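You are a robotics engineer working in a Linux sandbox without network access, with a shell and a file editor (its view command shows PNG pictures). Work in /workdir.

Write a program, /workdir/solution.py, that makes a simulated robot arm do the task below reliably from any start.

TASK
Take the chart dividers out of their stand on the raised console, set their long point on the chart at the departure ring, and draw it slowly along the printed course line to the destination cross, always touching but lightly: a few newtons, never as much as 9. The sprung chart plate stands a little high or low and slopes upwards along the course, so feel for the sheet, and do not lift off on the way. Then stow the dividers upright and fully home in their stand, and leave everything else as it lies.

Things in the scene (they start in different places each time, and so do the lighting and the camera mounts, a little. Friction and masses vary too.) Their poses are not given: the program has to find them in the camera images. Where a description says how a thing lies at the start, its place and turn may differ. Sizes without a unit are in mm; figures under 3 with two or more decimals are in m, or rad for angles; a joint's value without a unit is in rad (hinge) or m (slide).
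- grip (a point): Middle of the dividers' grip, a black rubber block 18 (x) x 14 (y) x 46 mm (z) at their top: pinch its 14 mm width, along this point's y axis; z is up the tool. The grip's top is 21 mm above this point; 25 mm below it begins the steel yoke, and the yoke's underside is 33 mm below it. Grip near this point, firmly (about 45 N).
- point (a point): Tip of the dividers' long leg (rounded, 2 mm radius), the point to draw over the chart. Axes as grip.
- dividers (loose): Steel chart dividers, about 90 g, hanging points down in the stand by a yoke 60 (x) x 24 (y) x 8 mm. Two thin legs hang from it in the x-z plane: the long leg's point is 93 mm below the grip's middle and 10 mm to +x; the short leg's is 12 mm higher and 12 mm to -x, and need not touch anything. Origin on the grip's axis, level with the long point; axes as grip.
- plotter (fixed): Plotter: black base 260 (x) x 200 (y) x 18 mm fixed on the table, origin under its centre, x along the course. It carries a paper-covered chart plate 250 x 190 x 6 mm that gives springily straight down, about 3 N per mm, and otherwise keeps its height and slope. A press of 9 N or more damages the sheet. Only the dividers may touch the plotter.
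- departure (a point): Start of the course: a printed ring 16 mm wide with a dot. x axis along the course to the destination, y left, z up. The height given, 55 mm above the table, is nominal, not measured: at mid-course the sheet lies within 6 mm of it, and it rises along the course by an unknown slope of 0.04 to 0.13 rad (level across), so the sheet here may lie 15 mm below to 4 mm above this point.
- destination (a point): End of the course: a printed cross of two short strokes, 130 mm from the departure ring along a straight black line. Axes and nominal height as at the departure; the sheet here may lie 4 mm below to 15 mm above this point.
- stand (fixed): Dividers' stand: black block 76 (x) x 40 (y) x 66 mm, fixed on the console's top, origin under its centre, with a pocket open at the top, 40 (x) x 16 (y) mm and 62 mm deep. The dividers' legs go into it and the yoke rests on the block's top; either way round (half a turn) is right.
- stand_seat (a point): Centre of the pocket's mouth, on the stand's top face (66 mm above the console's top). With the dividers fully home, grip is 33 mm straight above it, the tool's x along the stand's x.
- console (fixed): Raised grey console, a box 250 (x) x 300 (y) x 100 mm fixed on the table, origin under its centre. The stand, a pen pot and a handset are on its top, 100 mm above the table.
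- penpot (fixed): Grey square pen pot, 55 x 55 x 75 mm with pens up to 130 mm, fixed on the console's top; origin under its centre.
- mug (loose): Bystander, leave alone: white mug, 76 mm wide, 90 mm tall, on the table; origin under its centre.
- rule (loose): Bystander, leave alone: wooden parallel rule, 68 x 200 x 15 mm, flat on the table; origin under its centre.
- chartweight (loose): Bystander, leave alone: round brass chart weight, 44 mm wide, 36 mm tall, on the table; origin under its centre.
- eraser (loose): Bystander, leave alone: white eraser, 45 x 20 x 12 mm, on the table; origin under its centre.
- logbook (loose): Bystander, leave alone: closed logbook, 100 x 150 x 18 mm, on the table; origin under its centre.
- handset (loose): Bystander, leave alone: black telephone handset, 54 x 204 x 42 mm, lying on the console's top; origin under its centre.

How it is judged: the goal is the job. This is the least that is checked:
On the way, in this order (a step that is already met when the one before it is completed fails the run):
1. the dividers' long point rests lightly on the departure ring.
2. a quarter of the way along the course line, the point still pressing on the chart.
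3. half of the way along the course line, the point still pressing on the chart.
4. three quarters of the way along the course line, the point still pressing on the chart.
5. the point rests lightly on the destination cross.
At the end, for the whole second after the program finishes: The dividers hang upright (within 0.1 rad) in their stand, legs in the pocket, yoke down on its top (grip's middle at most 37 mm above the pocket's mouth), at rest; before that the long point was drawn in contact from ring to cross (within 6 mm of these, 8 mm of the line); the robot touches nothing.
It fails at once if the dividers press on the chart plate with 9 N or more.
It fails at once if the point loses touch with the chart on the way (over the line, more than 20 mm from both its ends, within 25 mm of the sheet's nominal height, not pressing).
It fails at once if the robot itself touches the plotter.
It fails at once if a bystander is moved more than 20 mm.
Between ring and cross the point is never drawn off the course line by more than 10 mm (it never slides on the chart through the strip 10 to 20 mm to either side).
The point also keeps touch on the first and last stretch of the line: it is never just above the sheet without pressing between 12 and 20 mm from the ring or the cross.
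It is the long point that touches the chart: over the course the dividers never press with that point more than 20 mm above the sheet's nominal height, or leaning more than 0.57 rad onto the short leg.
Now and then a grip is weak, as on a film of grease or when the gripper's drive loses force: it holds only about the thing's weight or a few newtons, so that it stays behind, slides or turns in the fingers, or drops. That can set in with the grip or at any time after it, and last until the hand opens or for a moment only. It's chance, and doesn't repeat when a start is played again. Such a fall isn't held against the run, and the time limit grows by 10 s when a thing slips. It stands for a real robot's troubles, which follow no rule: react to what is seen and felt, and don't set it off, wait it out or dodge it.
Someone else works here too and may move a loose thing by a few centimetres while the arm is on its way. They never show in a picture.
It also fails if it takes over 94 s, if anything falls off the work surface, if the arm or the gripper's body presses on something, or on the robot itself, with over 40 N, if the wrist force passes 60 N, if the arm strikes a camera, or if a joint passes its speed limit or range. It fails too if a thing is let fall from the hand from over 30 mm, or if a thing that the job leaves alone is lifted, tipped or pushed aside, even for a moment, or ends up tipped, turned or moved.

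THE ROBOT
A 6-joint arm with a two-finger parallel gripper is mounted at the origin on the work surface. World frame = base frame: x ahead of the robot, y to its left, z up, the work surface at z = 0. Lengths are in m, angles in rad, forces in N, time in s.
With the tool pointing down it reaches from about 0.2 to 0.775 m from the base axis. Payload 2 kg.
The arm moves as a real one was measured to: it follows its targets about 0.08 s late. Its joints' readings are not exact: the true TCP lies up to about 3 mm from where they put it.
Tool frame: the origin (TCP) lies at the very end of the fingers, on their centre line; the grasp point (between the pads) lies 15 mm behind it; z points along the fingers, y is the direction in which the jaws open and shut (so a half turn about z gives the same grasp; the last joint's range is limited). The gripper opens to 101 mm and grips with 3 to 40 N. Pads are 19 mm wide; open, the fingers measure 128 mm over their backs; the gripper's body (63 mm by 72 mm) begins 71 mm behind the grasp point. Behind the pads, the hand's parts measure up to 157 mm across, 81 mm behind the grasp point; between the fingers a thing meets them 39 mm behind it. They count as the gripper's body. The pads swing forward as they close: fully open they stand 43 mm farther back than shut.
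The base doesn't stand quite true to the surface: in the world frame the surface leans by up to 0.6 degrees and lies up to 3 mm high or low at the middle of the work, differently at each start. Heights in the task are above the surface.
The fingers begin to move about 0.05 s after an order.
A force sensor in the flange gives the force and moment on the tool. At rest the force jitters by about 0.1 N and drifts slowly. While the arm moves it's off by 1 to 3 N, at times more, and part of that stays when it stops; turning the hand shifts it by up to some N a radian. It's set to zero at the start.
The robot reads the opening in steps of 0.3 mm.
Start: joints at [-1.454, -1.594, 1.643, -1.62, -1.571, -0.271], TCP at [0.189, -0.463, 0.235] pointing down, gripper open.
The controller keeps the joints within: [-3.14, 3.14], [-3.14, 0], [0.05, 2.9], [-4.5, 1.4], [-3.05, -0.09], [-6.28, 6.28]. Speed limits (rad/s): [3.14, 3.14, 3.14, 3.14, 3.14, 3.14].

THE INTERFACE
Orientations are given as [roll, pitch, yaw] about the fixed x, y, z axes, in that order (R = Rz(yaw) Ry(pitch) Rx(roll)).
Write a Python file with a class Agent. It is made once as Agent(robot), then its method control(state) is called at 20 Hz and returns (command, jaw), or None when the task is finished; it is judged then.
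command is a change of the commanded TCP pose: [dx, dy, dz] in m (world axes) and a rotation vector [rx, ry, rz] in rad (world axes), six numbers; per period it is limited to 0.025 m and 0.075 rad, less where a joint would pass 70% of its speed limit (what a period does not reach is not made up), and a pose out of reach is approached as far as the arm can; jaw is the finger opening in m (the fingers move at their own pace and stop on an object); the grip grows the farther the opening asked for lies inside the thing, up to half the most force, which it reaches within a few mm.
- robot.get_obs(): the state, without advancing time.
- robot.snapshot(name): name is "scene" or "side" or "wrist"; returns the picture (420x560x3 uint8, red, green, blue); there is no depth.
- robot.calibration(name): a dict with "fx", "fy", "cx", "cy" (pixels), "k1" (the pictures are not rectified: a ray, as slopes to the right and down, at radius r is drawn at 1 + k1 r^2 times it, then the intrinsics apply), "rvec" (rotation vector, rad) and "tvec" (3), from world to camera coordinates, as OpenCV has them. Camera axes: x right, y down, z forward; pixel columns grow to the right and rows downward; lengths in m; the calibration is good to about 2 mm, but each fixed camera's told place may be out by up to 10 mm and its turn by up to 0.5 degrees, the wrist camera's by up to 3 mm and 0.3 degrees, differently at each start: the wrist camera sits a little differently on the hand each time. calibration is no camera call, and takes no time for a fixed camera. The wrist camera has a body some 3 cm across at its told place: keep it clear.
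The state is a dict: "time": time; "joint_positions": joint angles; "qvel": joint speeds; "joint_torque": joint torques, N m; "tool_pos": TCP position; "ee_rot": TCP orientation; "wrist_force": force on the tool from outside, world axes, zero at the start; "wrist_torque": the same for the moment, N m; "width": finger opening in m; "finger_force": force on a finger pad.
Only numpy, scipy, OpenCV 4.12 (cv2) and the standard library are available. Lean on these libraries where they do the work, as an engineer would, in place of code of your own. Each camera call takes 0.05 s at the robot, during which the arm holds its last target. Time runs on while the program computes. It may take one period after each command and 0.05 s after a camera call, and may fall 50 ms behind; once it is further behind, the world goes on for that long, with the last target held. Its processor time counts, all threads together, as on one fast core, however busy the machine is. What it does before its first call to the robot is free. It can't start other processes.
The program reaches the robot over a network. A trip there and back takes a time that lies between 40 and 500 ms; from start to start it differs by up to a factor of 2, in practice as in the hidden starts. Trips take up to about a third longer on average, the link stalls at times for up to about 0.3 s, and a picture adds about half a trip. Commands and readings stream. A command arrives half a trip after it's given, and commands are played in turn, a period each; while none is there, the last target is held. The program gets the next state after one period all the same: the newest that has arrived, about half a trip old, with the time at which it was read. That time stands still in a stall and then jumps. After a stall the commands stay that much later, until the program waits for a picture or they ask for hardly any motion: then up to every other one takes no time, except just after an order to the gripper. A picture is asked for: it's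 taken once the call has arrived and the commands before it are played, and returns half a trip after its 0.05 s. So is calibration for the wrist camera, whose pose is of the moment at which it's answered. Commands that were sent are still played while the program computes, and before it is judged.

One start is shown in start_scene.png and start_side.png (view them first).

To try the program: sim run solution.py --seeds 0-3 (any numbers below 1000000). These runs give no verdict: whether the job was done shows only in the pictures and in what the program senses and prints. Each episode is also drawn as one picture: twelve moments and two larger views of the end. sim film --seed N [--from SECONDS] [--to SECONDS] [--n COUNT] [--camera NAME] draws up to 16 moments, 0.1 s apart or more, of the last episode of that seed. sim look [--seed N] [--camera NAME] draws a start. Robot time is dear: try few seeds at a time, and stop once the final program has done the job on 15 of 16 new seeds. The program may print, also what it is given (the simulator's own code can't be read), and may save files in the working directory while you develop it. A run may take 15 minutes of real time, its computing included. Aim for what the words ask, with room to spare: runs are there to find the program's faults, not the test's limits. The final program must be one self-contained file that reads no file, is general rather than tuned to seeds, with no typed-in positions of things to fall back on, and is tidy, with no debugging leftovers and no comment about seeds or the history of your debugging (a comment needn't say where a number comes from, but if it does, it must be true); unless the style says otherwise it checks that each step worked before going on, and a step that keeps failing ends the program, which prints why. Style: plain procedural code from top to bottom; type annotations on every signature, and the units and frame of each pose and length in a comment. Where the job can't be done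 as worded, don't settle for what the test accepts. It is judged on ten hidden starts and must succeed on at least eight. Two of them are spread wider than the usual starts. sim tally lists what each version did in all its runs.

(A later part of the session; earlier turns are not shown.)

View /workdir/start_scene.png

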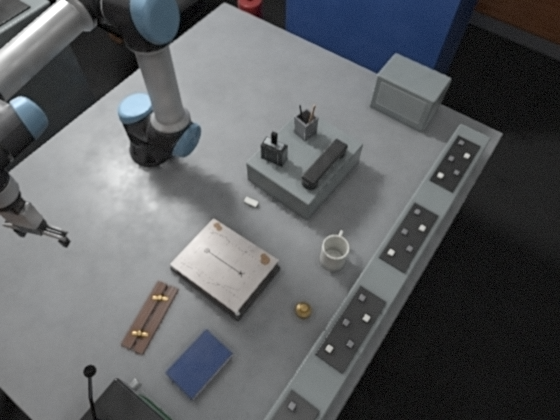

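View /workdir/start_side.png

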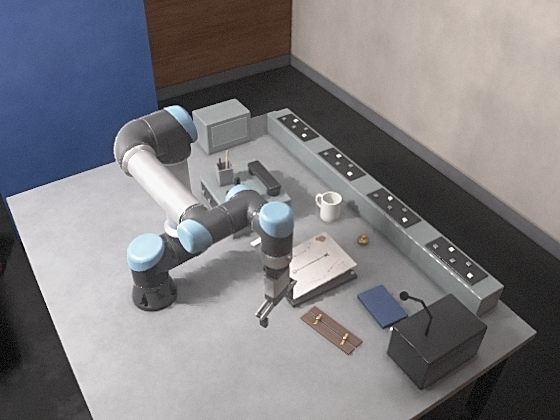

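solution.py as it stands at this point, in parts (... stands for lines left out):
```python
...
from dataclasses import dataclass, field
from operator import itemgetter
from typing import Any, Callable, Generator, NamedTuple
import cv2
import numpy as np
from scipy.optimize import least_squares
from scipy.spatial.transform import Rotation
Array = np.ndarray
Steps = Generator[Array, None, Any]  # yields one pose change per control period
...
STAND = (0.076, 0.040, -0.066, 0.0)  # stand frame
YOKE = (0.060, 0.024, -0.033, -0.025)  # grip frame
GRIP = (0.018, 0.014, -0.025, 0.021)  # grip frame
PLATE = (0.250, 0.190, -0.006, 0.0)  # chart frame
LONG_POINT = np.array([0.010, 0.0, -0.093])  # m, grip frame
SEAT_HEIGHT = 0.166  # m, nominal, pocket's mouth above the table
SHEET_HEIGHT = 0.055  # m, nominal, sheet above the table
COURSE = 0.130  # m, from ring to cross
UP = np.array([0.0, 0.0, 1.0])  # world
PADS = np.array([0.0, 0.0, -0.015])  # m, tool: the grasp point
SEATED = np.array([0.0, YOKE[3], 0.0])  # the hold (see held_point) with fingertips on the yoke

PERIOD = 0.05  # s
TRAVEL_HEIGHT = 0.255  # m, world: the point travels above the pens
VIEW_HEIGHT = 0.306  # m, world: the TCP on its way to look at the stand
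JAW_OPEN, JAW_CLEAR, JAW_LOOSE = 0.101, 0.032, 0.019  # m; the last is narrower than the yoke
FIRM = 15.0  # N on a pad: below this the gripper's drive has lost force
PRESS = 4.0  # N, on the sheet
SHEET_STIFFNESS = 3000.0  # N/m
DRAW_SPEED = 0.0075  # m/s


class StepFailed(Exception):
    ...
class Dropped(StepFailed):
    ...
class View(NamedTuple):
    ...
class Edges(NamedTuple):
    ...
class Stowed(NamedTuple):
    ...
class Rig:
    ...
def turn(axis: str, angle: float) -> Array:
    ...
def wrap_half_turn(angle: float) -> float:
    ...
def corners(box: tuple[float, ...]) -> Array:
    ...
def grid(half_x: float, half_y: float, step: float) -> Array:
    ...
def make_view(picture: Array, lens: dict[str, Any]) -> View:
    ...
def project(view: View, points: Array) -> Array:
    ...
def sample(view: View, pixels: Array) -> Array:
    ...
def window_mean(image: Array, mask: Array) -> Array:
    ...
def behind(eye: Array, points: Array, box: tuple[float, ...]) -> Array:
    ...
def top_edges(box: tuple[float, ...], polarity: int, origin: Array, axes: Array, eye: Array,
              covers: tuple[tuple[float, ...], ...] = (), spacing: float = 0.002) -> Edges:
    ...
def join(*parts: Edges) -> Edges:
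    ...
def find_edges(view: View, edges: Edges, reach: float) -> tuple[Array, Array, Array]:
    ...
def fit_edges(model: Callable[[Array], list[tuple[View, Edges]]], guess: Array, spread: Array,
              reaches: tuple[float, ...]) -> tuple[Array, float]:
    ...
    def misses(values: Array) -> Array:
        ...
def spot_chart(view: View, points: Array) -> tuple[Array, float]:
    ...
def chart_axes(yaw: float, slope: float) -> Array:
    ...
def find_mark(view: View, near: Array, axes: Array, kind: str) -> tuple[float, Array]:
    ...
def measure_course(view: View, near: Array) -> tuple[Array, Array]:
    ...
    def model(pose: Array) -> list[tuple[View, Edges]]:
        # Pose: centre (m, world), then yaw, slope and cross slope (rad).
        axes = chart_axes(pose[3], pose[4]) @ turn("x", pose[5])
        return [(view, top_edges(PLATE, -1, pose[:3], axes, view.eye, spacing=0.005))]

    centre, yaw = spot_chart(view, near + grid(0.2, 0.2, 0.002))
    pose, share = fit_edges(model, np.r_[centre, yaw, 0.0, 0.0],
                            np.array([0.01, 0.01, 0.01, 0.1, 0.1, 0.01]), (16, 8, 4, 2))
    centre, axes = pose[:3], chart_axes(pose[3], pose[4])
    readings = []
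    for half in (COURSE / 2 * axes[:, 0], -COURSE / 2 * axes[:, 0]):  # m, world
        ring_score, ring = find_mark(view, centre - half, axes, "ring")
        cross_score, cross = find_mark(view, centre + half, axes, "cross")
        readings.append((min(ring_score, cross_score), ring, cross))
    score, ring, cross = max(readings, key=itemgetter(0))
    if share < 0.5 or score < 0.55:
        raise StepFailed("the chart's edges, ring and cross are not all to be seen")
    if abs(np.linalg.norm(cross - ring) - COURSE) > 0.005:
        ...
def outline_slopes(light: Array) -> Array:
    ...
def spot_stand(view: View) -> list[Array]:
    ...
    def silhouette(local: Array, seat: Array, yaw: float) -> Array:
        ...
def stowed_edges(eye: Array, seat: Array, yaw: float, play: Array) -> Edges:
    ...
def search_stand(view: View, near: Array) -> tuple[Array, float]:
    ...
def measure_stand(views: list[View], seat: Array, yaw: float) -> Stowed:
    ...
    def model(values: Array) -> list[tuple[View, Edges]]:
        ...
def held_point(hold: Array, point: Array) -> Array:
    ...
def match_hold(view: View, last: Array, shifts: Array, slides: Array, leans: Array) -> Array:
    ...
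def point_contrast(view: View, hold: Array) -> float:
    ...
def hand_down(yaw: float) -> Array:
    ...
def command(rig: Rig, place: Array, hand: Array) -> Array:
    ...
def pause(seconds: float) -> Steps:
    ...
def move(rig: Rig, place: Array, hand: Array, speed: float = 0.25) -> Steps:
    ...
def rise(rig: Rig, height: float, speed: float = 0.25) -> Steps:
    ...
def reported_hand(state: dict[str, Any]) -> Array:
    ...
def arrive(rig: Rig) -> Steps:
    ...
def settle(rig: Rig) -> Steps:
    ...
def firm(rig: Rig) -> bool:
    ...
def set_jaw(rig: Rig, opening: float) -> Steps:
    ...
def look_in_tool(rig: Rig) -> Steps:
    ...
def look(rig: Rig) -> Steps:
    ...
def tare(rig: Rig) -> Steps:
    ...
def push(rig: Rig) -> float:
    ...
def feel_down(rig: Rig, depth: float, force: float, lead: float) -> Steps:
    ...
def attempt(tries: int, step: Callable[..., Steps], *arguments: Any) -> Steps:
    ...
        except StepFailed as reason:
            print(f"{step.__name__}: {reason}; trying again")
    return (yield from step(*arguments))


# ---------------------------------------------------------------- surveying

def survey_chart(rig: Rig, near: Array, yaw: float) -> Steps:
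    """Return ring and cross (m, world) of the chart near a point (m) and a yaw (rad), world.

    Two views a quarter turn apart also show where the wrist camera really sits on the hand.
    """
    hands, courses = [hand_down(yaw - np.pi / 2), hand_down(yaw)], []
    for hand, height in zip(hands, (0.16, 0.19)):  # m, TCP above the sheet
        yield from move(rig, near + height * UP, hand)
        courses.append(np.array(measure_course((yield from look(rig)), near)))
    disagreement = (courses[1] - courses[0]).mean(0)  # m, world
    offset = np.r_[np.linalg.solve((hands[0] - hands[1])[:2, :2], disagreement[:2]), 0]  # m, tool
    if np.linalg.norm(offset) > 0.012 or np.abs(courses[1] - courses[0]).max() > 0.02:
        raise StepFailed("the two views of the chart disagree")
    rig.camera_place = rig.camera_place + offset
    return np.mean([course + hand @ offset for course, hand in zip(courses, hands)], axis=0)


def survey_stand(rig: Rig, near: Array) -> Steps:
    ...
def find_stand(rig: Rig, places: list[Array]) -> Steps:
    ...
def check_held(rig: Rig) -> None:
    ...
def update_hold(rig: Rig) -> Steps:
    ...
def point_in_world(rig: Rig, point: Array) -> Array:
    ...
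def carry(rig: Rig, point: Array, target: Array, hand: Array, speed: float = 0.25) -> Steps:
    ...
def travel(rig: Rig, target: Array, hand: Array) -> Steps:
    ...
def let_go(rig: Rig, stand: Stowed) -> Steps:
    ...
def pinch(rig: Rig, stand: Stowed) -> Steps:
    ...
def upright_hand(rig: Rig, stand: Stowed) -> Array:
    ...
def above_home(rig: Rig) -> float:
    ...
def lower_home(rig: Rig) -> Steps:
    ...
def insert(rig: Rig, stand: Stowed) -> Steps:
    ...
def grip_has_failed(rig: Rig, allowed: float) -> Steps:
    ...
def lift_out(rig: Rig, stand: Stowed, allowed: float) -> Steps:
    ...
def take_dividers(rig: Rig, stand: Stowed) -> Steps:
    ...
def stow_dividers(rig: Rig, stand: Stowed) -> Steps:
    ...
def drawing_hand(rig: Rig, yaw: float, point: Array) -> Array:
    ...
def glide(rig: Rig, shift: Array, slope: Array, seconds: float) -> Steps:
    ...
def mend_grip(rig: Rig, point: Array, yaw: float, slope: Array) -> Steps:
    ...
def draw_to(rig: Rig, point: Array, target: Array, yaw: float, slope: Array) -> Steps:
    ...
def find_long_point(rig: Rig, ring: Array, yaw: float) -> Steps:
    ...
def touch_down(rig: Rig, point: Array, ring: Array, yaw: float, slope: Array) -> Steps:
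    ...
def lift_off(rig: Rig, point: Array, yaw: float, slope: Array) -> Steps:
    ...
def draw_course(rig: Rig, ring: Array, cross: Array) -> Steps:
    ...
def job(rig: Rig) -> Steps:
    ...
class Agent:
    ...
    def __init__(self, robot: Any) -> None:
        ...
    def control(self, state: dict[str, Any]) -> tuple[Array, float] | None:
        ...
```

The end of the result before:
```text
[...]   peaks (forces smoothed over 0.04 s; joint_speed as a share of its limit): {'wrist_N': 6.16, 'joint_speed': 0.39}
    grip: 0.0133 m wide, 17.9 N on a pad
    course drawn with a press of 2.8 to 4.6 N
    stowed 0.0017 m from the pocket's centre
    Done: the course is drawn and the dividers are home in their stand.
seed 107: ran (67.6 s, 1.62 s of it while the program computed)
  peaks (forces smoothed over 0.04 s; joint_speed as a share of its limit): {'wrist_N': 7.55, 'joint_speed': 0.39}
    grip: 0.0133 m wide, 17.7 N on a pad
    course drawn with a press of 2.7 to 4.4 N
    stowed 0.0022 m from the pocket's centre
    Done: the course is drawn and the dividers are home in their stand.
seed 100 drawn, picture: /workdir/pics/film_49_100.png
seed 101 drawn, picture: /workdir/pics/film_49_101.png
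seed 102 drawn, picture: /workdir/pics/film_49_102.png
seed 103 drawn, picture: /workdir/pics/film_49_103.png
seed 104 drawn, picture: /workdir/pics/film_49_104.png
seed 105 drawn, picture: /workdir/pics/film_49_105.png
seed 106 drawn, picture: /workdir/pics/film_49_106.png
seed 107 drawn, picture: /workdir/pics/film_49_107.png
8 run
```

```bash
cd /workdir; sim run solution.py --seeds 108-115 | grep -v -e printed: -e drawn,
```

View /workdir/pics/film_49_104.png

```text
seed 108: ran (12.17 s, 1.46 s of it while the program computed)
  peaks (forces smoothed over 0.04 s; joint_speed as a share of its limit): {'wrist_N': 0.7, 'joint_speed': 0.39}
    survey_chart: the chart's edges, ring and cross are not all to be seen; trying again
    Giving up: the chart's edges, ring and cross are not all to be seen.
seed 109: ran (66.08 s, 1.75 s of it while the program computed)
  peaks (forces smoothed over 0.04 s; joint_speed as a share of its limit): {'wrist_N': 5.42, 'joint_speed': 0.39}
    grip: 0.0133 m wide, 17.7 N on a pad
    course drawn with a press of 2.4 to 4.9 N
    stowed 0.0017 m from the pocket's centre
    Done: the course is drawn and the dividers are home in their stand.
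seed 110: ran (77.0 s, 1.57 s of it while the program computed)
  peaks (forces smoothed over 0.04 s; joint_speed as a share of its limit): {'wrist_N': 5.64, 'joint_speed': 0.39}
    grip: 0.0139 m wide, 2.2 N on a pad
    16.6 s: letting go to grip anew
    grip: 0.0133 m wide, 17.8 N on a pad
    course drawn with a press of 2.8 to 4.2 N
    stowed 0.0021 m from the pocket's centre
    Done: the course is drawn and the dividers are home in their stand.
seed 111: ran (65.59 s, 1.47 s of it while the program computed)
  peaks (forces smoothed over 0.04 s; joint_speed as a share of its limit): {'wrist_N': 7.09, 'joint_speed': 0.39}
    grip: 0.0133 m wide, 17.7 N on a pad
    course drawn with a press of 2.5 to 4.3 N
    stowed 0.0015 m from the pocket's centre
    Done: the course is drawn and the dividers are home in their stand.
seed 112: ran (79.46 s, 1.68 s of it while the program computed)
  peaks (forces smoothed over 0.04 s; joint_speed as a share of its limit): {'wrist_N': 6.61, 'joint_speed': 0.45}
    grip: 0.0133 m wide, 17.8 N on a pad
    the dividers have slipped out of the fingers
    17.6 s: letting go to grip anew
    grip: 0.0133 m wide, 17.8 N on a pad
    course drawn with a press of 2.4 to 4.6 N
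    stowed 0.0012 m from the pocket's centre
    Done: the course is drawn and the dividers are home in their stand.
seed 113: ran (73.36 s, 1.77 s of it while the program computed)
  peaks (forces smoothed over 0.04 s; joint_speed as a share of its limit): {'wrist_N': 5.87, 'joint_speed': 0.39}
    grip: 0.0139 m wide, 5.4 N on a pad
    15.2 s: letting go to grip anew
    grip: 0.0133 m wide, 17.7 N on a pad
    course drawn with a press of 2.9 to 4.5 N
    stowed 0.0015 m from the pocket's centre
    Done: the course is drawn and the dividers are home in their stand.
seed 114: ran (63.77 s, 1.5 s of it while the program computed)
  peaks (forces smoothed over 0.04 s; joint_speed as a share of its limit): {'wrist_N': 6.88, 'joint_speed': 0.39}
    grip: 0.0133 m wide, 17.7 N on a pad
    course drawn with a press of 2.7 to 4.5 N
    stowed 0.0008 m from the pocket's centre
    Done: the course is drawn and the dividers are home in their stand.
seed 115: ran (65.23 s, 1.55 s of it while the program computed)
  peaks (forces smoothed over 0.04 s; joint_speed as a share of its limit): {'wrist_N': 5.49, 'joint_speed': 0.39}
    grip: 0.0133 m wide, 17.6 N on a pad
    course drawn with a press of 2.5 to 4.4 N
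    stowed 0.0022 m from the pocket's centre
    Done: the course is drawn and the dividers are home in their stand.
8 run
```

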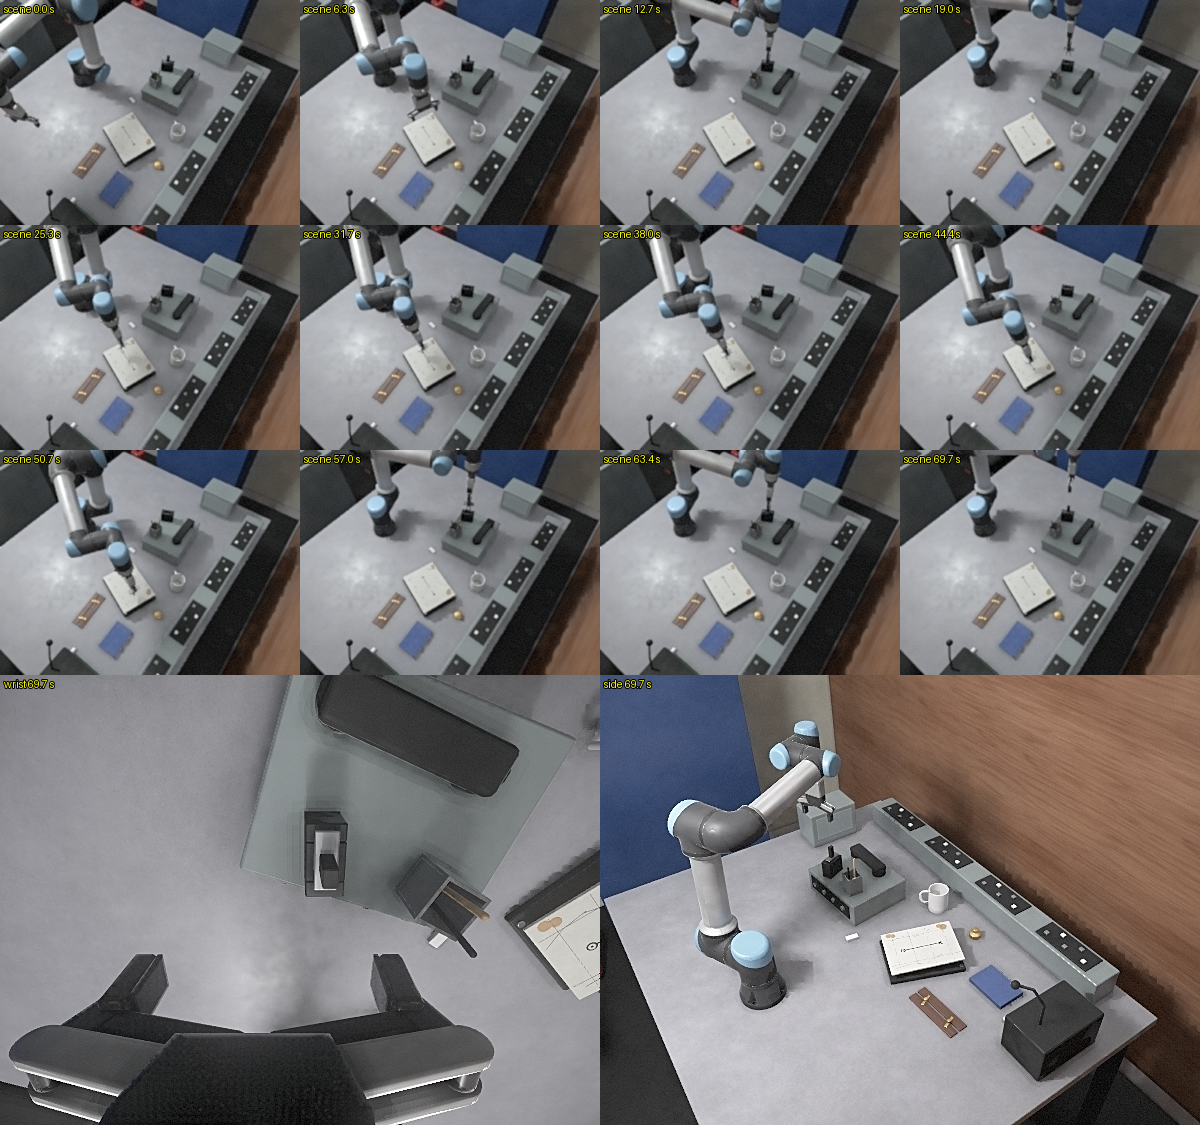

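```bash
cd /workdir; cp solution.py solution_v1.bak; sim film --seed 108 --from 2.5 --to 11.2 --n 12 --camera wrist
```

```text
picture: /workdir/pics/part_0_108.png
```

View /workdir/pics/part_0_108.png

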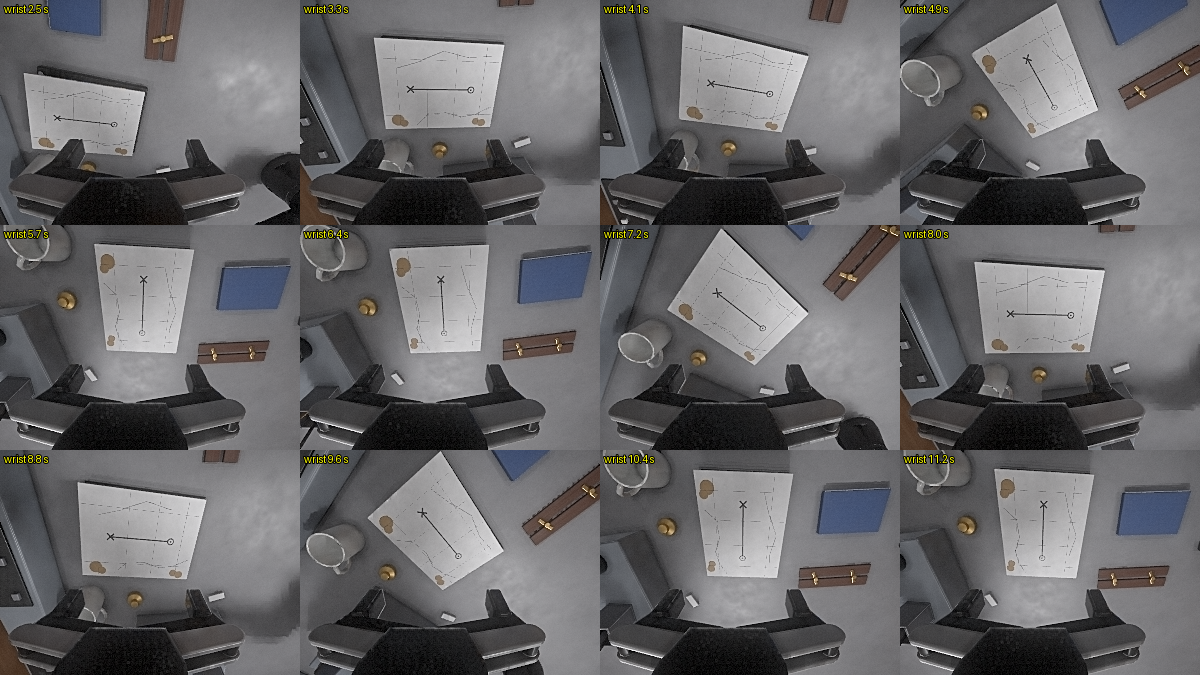

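```bash
cd /workdir; python3 - <<'E'
s=open('solution.py').read()
def sub(a,b):
    global s
    assert a in s,a
    s=s.replace(a,b)
sub('''        readings.append((min(ring_score, cross_score), ring, cross))
    score, ring, cross = max(readings, key=itemgetter(0))
    if share < 0.5 or score < 0.55:
        raise StepFailed("the chart's edges, ring and cross are not all to be seen")
''','''        # Glare can wash a mark out; it then lies a course's length from the other one.
        if ring_score < CLEAR_MARK:
            ring = cross - 2 * half
        elif cross_score < CLEAR_MARK:
            cross = ring + 2 * half
        readings.append((max(ring_score, cross_score), ring, cross))
    score, ring, cross = max(readings, key=itemgetter(0))
    if share < 0.5 or score < CLEAR_MARK:
        raise StepFailed("the chart's edges and marks are not to be made out")
''')
sub("FIRM = 15.0","CLEAR_MARK = 0.65  # correlation with its template at which a printed mark is believed\nFIRM = 15.0")
sub('''def survey_chart(''','''def view_course(rig: Rig, near: Array, place: Array, hand: Array) -> Steps:
    """Return ring and cross (m, world) of the chart near a point, seen from a TCP place (m, world).

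    If the picture will not do, another is taken from a little to the side.
    """
    for side in (0.0, 0.05, -0.05):  # m, along the tool's y
        yield from move(rig, place + side * hand[:, 1], hand)
        view = yield from look(rig)
        try:
            return np.array(measure_course(view, near))
        except StepFailed as reason:
            print(f"view_course: {reason}")
    raise StepFailed("the course could not be measured")


def survey_chart(''')
sub('''        yield from move(rig, near + height * UP, hand)
        courses.append(np.array(measure_course((yield from look(rig)), near)))
''','''        courses.append((yield from view_course(rig, near, near + height * UP, hand)))
''')
open('solution.py','w').write(s)
E
awk 'length>100{print FILENAME": "FNR": "length}' solution.py
cat solution.py logger.py > dev.py; sim run dev.py --seeds 108 | grep -v -e printed: -e drawn,
cat > t5.py <<'E'
import solution as S,pickle,glob,os,numpy as np
fm=S.find_mark; sc=[]
def f(*a): r=fm(*a); sc.append(round(r[0],2)); return r
S.find_mark=f
for fn in sorted(glob.glob('d/r_*'),key=os.path.getmtime)[2:]:
    P=[p for p in pickle.load(open(fn,'rb'))[1] if p['name']=='wrist'][:2]; sc.clear(); c=[]
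    for p in P:
        v=S.make_view(p['im'],p['lens'])._replace(axes=p['hand']@p['ca'],eye=p['place']+p['hand']@p['cp'])
        c.append(np.array(S.measure_course(v,np.r_[p['place'][:2],.055])))
    d=c[1]-c[0]; print(fn,sc,np.round((d[1]-d[0])*1000,1))
E
python3 t5.py
```

```text
seed 108: ran (65.4 s, 1.97 s of it while the program computed)
  peaks (forces smoothed over 0.04 s; joint_speed as a share of its limit): {'wrist_N': 6.43, 'joint_speed': 0.39}
    grip: 0.0133 m wide, 17.7 N on a pad
    course drawn with a press of 2.6 to 4.4 N
    stowed 0.0009 m from the pocket's centre
    Done: the course is drawn and the dividers are home in their stand.
    log 30944
1 run
d/r_8705.pkl [0.9, 0.86, 0.41, 0.37, 0.89, 0.84, 0.41, 0.4] [ 0.4 -0.2 -0.2]
d/r_8706.pkl [0.87, 0.84, 0.41, 0.38, 0.88, 0.83, 0.4, 0.37] [-0.   0.   0.1]
d/r_8704.pkl [0.89, 0.84, 0.41, 0.35, 0.89, 0.85, 0.44, 0.37] [ 0.5  0.  -0.7]
d/r_8701.pkl [0.9, 0.84, 0.4, 0.35, 0.9, 0.85, 0.42, 0.35] [ 0.5  0.1 -0.1]
d/r_15021.pkl [0.9, 0.86, 0.4, 0.37, 0.89, 0.84, 0.42, 0.4] [ 0.4 -0.2 -0. ]
d/r_15031.pkl [0.87, 0.87, 0.41, 0.34, 0.88, 0.85, 0.41, 0.37] [ 0.  -0.1 -0.6]
d/r_15023.pkl [0.87, 0.82, 0.42, 0.35, 0.83, 0.83, 0.41, 0.37] [ 0.3  0.5 -0.1]
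d/r_15025.pkl [0.89, 0.85, 0.42, 0.38, 0.9, 0.84, 0.41, 0.37] [-0.  -0.   0.5]
d/r_21338.pkl [0.85, 0.83, 0.43, 0.38, 0.87, 0.83, 0.41, 0.38] [-0.2  0.3 -1. ]
d/r_21337.pkl [0.91, 0.87, 0.41, 0.34, 0.89, 0.87, 0.42, 0.39] [-0.  -0.1 -0. ]
d/r_24709.pkl [0.89, 0.84, 0.41, 0.34, 0.89, 0.85, 0.42, 0.36] [0.4 0.1 0.6]
d/r_24710.pkl [0.88, 0.84, 0.43, 0.39, 0.89, 0.86, 0.42, 0.34] [-0.3 -0.2 -0.4]
d/r_28219.pkl [0.86, 0.84, 0.41, 0.35, 0.87, 0.82, 0.42, 0.39] [ 0.  -0.2 -0.8]
d/r_28221.pkl [0.91, 0.79, 0.42, 0.4, 0.85, 0.88, 0.42, 0.38] [-0.4  0.   0.2]
d/r_28222.pkl [0.87, 0.83, 0.42, 0.38, 0.85, 0.83, 0.41, 0.38] [-0.3  0.4 -0.2]
d/r_28220.pkl [0.88, 0.84, 0.43, 0.37, 0.88, 0.84, 0.42, 0.36] [ 0.4 -0.1 -0.3]
d/r_2119.pkl [0.89, 0.85, 0.41, 0.34, 0.89, 0.85, 0.42, 0.37] [0.4 0.1 0.5]
d/r_3912.pkl [0.9, 0.82, 0.42, 0.35, 0.89, 0.88, 0.43, 0.39] [0.5 0.2 0.6]
d/r_30944.pkl [0.87, 0.83, 0.42, 0.35, 0.39, 0.86, 0.42, 0.36] [-0.3  0.  -0.4]
```

```bash
cd /workdir; sim run solution.py --seeds 200-207 | grep -v -e printed: -e drawn, | cut -c1-130
```

```text
seed 200: ran (66.13 s, 1.73 s of it while the program computed)
  peaks (forces smoothed over 0.04 s; joint_speed as a share of its limit): {'wrist_N': 4.67, 'joint_speed': 0.43}
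    grip: 0.0133 m wide, 17.7 N on a pad
    course drawn with a press of 2.7 to 4.4 N
    stowed 0.0009 m from the pocket's centre
    Done: the course is drawn and the dividers are home in their stand.
seed 201: ran (65.24 s, 1.86 s of it while the program computed)
  peaks (forces smoothed over 0.04 s; joint_speed as a share of its limit): {'wrist_N': 5.76, 'joint_speed': 0.39}
    grip: 0.0133 m wide, 17.6 N on a pad
    22.0 s: the dividers slid 0.0060 m and turned -0.01 rad in the fingers
    course drawn with a press of 2.9 to 4.4 N
    stowed 0.0009 m from the pocket's centre
    Done: the course is drawn and the dividers are home in their stand.
seed 202: ran (64.77 s, 1.48 s of it while the program computed)
  peaks (forces smoothed over 0.04 s; joint_speed as a share of its limit): {'wrist_N': 6.01, 'joint_speed': 0.39}
    grip: 0.0133 m wide, 17.9 N on a pad
    course drawn with a press of 2.4 to 4.5 N
    stowed 0.0007 m from the pocket's centre
    Done: the course is drawn and the dividers are home in their stand.
seed 203: ran (67.04 s, 1.58 s of it while the program computed)
  peaks (forces smoothed over 0.04 s; joint_speed as a share of its limit): {'wrist_N': 5.65, 'joint_speed': 0.42}
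    grip: 0.0133 m wide, 17.8 N on a pad
    course drawn with a press of 3.0 to 4.9 N
    stowed 0.0013 m from the pocket's centre
    Done: the course is drawn and the dividers are home in their stand.
seed 204: ran (66.28 s, 1.36 s of it while the program computed)
  peaks (forces smoothed over 0.04 s; joint_speed as a share of its limit): {'wrist_N': 7.68, 'joint_speed': 0.42}
    grip: 0.0133 m wide, 17.8 N on a pad
    course drawn with a press of 2.7 to 4.5 N
    stowed 0.0032 m from the pocket's centre
    Done: the course is drawn and the dividers are home in their stand.
seed 205: ran (67.94 s, 1.46 s of it while the program computed)
  peaks (forces smoothed over 0.04 s; joint_speed as a share of its limit): {'wrist_N': 8.18, 'joint_speed': 0.41}
    grip: 0.0133 m wide, 17.8 N on a pad
    course drawn with a press of 2.6 to 4.4 N
    stowed 0.0009 m from the pocket's centre
    Done: the course is drawn and the dividers are home in their stand.
seed 206: ran (64.78 s, 1.8 s of it while the program computed)
  peaks (forces smoothed over 0.04 s; joint_speed as a share of its limit): {'wrist_N': 5.91, 'joint_speed': 0.39}
    grip: 0.0133 m wide, 18.0 N on a pad
    course drawn with a press of 2.8 to 4.5 N
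    stowed 0.0006 m from the pocket's centre
    Done: the course is drawn and the dividers are home in their stand.
seed 207: ran (66.82 s, 1.46 s of it while the program computed)
  peaks (forces smoothed over 0.04 s; joint_speed as a share of its limit): {'wrist_N': 7.5, 'joint_speed': 0.39}
    grip: 0.0133 m wide, 18.0 N on a pad
    course drawn with a press of 2.8 to 4.8 N
    stowed 0.0023 m from the pocket's centre
    Done: the course is drawn and the dividers are home in their stand.
8 run
```

```bash
cd /workdir; sim run solution.py --seeds 208-215 | grep -v -e printed: -e drawn, | cut -c1-130; sim film --seed 204 --from 27 --to 66 --n 16 --camera wrist; sim tally | tail -8
```

```text
seed 208: ran (66.46 s, 1.72 s of it while the program computed)
  peaks (forces smoothed over 0.04 s; joint_speed as a share of its limit): {'wrist_N': 6.83, 'joint_speed': 0.39}
    grip: 0.0133 m wide, 17.8 N on a pad
    course drawn with a press of 2.8 to 4.2 N
    stowed 0.0015 m from the pocket's centre
    Done: the course is drawn and the dividers are home in their stand.
seed 209: ran (66.87 s, 1.52 s of it while the program computed)
  peaks (forces smoothed over 0.04 s; joint_speed as a share of its limit): {'wrist_N': 6.18, 'joint_speed': 0.46}
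    grip: 0.0133 m wide, 17.6 N on a pad
    course drawn with a press of 2.6 to 4.3 N
    stowed 0.0023 m from the pocket's centre
    Done: the course is drawn and the dividers are home in their stand.
seed 210: ran (65.93 s, 1.62 s of it while the program computed)
  peaks (forces smoothed over 0.04 s; joint_speed as a share of its limit): {'wrist_N': 5.73, 'joint_speed': 0.39}
    grip: 0.0133 m wide, 17.7 N on a pad
    course drawn with a press of 2.5 to 4.5 N
    stowed 0.0020 m from the pocket's centre
    Done: the course is drawn and the dividers are home in their stand.
seed 211: ran (65.13 s, 1.6 s of it while the program computed)
  peaks (forces smoothed over 0.04 s; joint_speed as a share of its limit): {'wrist_N': 5.88, 'joint_speed': 0.39}
    grip: 0.0133 m wide, 17.8 N on a pad
    course drawn with a press of 2.8 to 4.3 N
    stowed 0.0004 m from the pocket's centre
    Done: the course is drawn and the dividers are home in their stand.
seed 212: ran (67.57 s, 1.56 s of it while the program computed)
  peaks (forces smoothed over 0.04 s; joint_speed as a share of its limit): {'wrist_N': 5.31, 'joint_speed': 0.39}
    grip: 0.0133 m wide, 17.6 N on a pad
    course drawn with a press of 2.6 to 4.2 N
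    stowed 0.0007 m from the pocket's centre
    Done: the course is drawn and the dividers are home in their stand.
seed 213: ran (65.73 s, 2.11 s of it while the program computed)
  peaks (forces smoothed over 0.04 s; joint_speed as a share of its limit): {'wrist_N': 5.7, 'joint_speed': 0.39}
    grip: 0.0133 m wide, 17.9 N on a pad
    course drawn with a press of 2.7 to 4.4 N
    stowed 0.0018 m from the pocket's centre
    Done: the course is drawn and the dividers are home in their stand.
seed 214: ran (65.07 s, 1.95 s of it while the program computed)
  peaks (forces smoothed over 0.04 s; joint_speed as a share of its limit): {'wrist_N': 5.24, 'joint_speed': 0.39}
    grip: 0.0133 m wide, 17.7 N on a pad
    course drawn with a press of 2.4 to 4.3 N
    stowed 0.0012 m from the pocket's centre
    Done: the course is drawn and the dividers are home in their stand.
seed 215: ran (66.14 s, 1.62 s of it while the program computed)
  peaks (forces smoothed over 0.04 s; joint_speed as a share of its limit): {'wrist_N': 7.07, 'joint_speed': 0.39}
    grip: 0.0133 m wide, 17.7 N on a pad
    course drawn with a press of 2.6 to 4.4 N
    stowed 0.0013 m from the pocket's centre
    Done: the course is drawn and the dividers are home in their stand.
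8 run
picture: /workdir/pics/part_1_204.png
version 7, devf.py: 2 runs, on seeds 11-12; peak wrist force 7 N, highest fall 0 mm, largest shift of a thing to be left alone 0 mm
version 8, devw.py: 2 runs, on seeds 13-14; peak wrist force 7 N, highest fall 0 mm, largest shift of a thing to be left alone 0 mm
version 9, dev.py: 4 runs, on seeds 15-18; peak wrist force 7 N, highest fall 0 mm, largest shift of a thing to be left alone 0 mm
version 10, devw.py: 1 runs, on seeds 13; peak wrist force 6 N, highest fall 0 mm, largest shift of a thing to be left alone 0 mm
version 11, devw2.py: 1 runs, on seeds 19; peak wrist force 7 N, highest fall 0 mm, largest shift of a thing to be left alone 0 mm
version 12, solution.py: 16 runs, on seeds 100-115; peak wrist force 8 N, highest fall 0 mm, largest shift of a thing to be left alone 0 mm
version 13, dev.py: 1 runs, on seeds 108; peak wrist force 6 N, highest fall 0 mm, largest shift of a thing to be left alone 0 mm
version 14, solution.py as it stands: 16 runs, on seeds 200-215; peak wrist force 8 N, highest fall 0 mm, largest shift of a thing to be left alone 0 mm
```

View /workdir/pics/part_1_204.png

```bash
cd /workdir; sim tally | head -7; mkdir -p devfiles; mv a0.py dev*.py flip.py k.py logger.py part?.py plot.py probe?.py show.py t?.py v.py weak.py m*.png solution_v1.bak d devfiles/; rm -rf __pycache__; ls; python3 - <<'E'
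import ast
t=ast.parse(open('solution.py').read())
print([f.name for f in ast.walk(t) if isinstance(f,ast.FunctionDef) and (f.returns is None or any(a.annotation is None and a.arg!='self' for a in f.args.args))])
E
```

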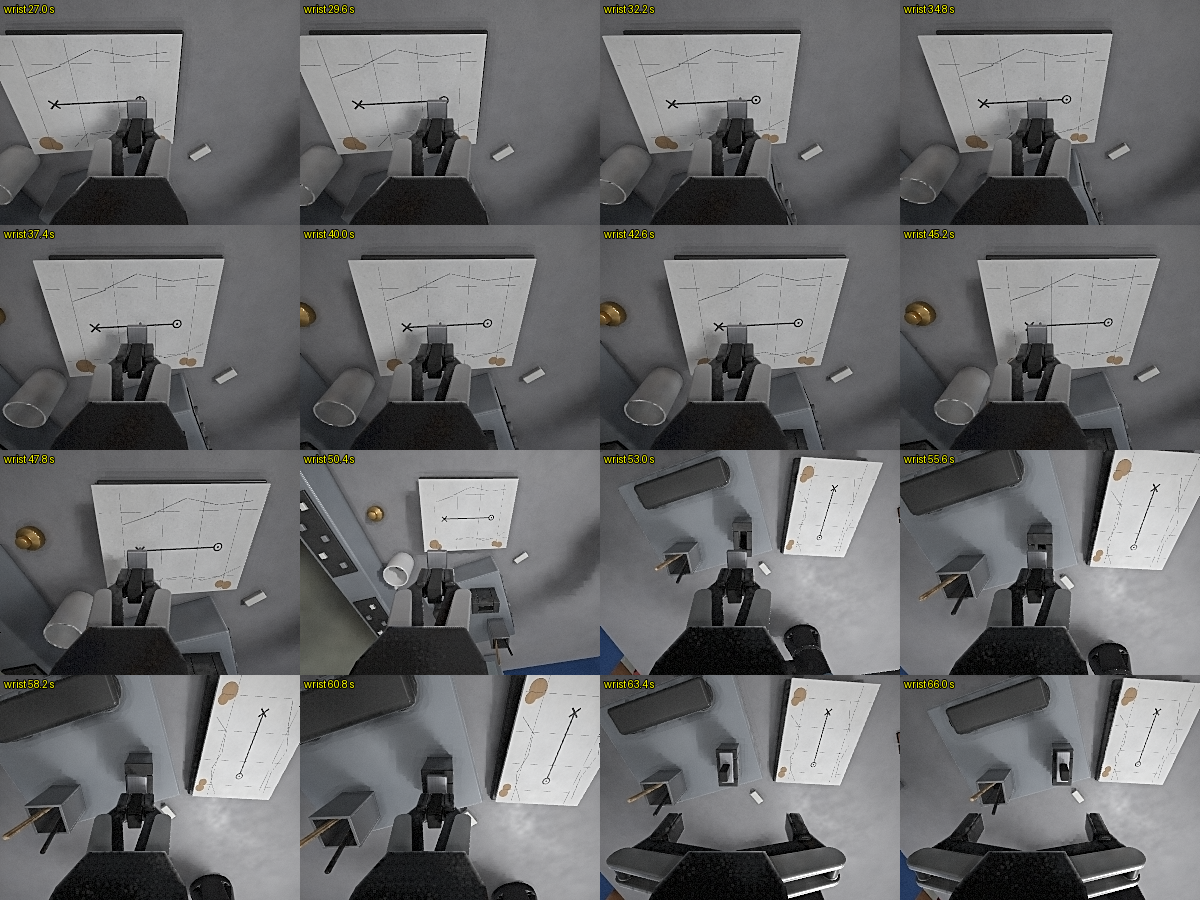

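```text
versions 1-2: 18 runs
version 3, probe1.py: 3 runs, on seeds 0-2; peak wrist force 3 N, highest fall 0 mm, largest shift of a thing to be left alone 0 mm
version 4, dev.py: 2 runs, on seeds 3-4; peak wrist force 7 N, highest fall 0 mm, largest shift of a thing to be left alone 0 mm
version 5, dev.py: 4 runs, on seeds 4-7; peak wrist force 14 N, highest fall 0 mm, largest shift of a thing to be left alone 0 mm
version 6, dev.py: 4 runs, on seeds 7-10; peak wrist force 9 N, highest fall 0 mm, largest shift of a thing to be left alone 0 mm
version 7, devf.py: 2 runs, on seeds 11-12; peak wrist force 7 N, highest fall 0 mm, largest shift of a thing to be left alone 0 mm
version 8, devw.py: 2 runs, on seeds 13-14; peak wrist force 7 N, highest fall 0 mm, largest shift of a thing to be left alone 0 mm
devfiles
pics
solution.py
start_scene.png
start_side.png
[]
```

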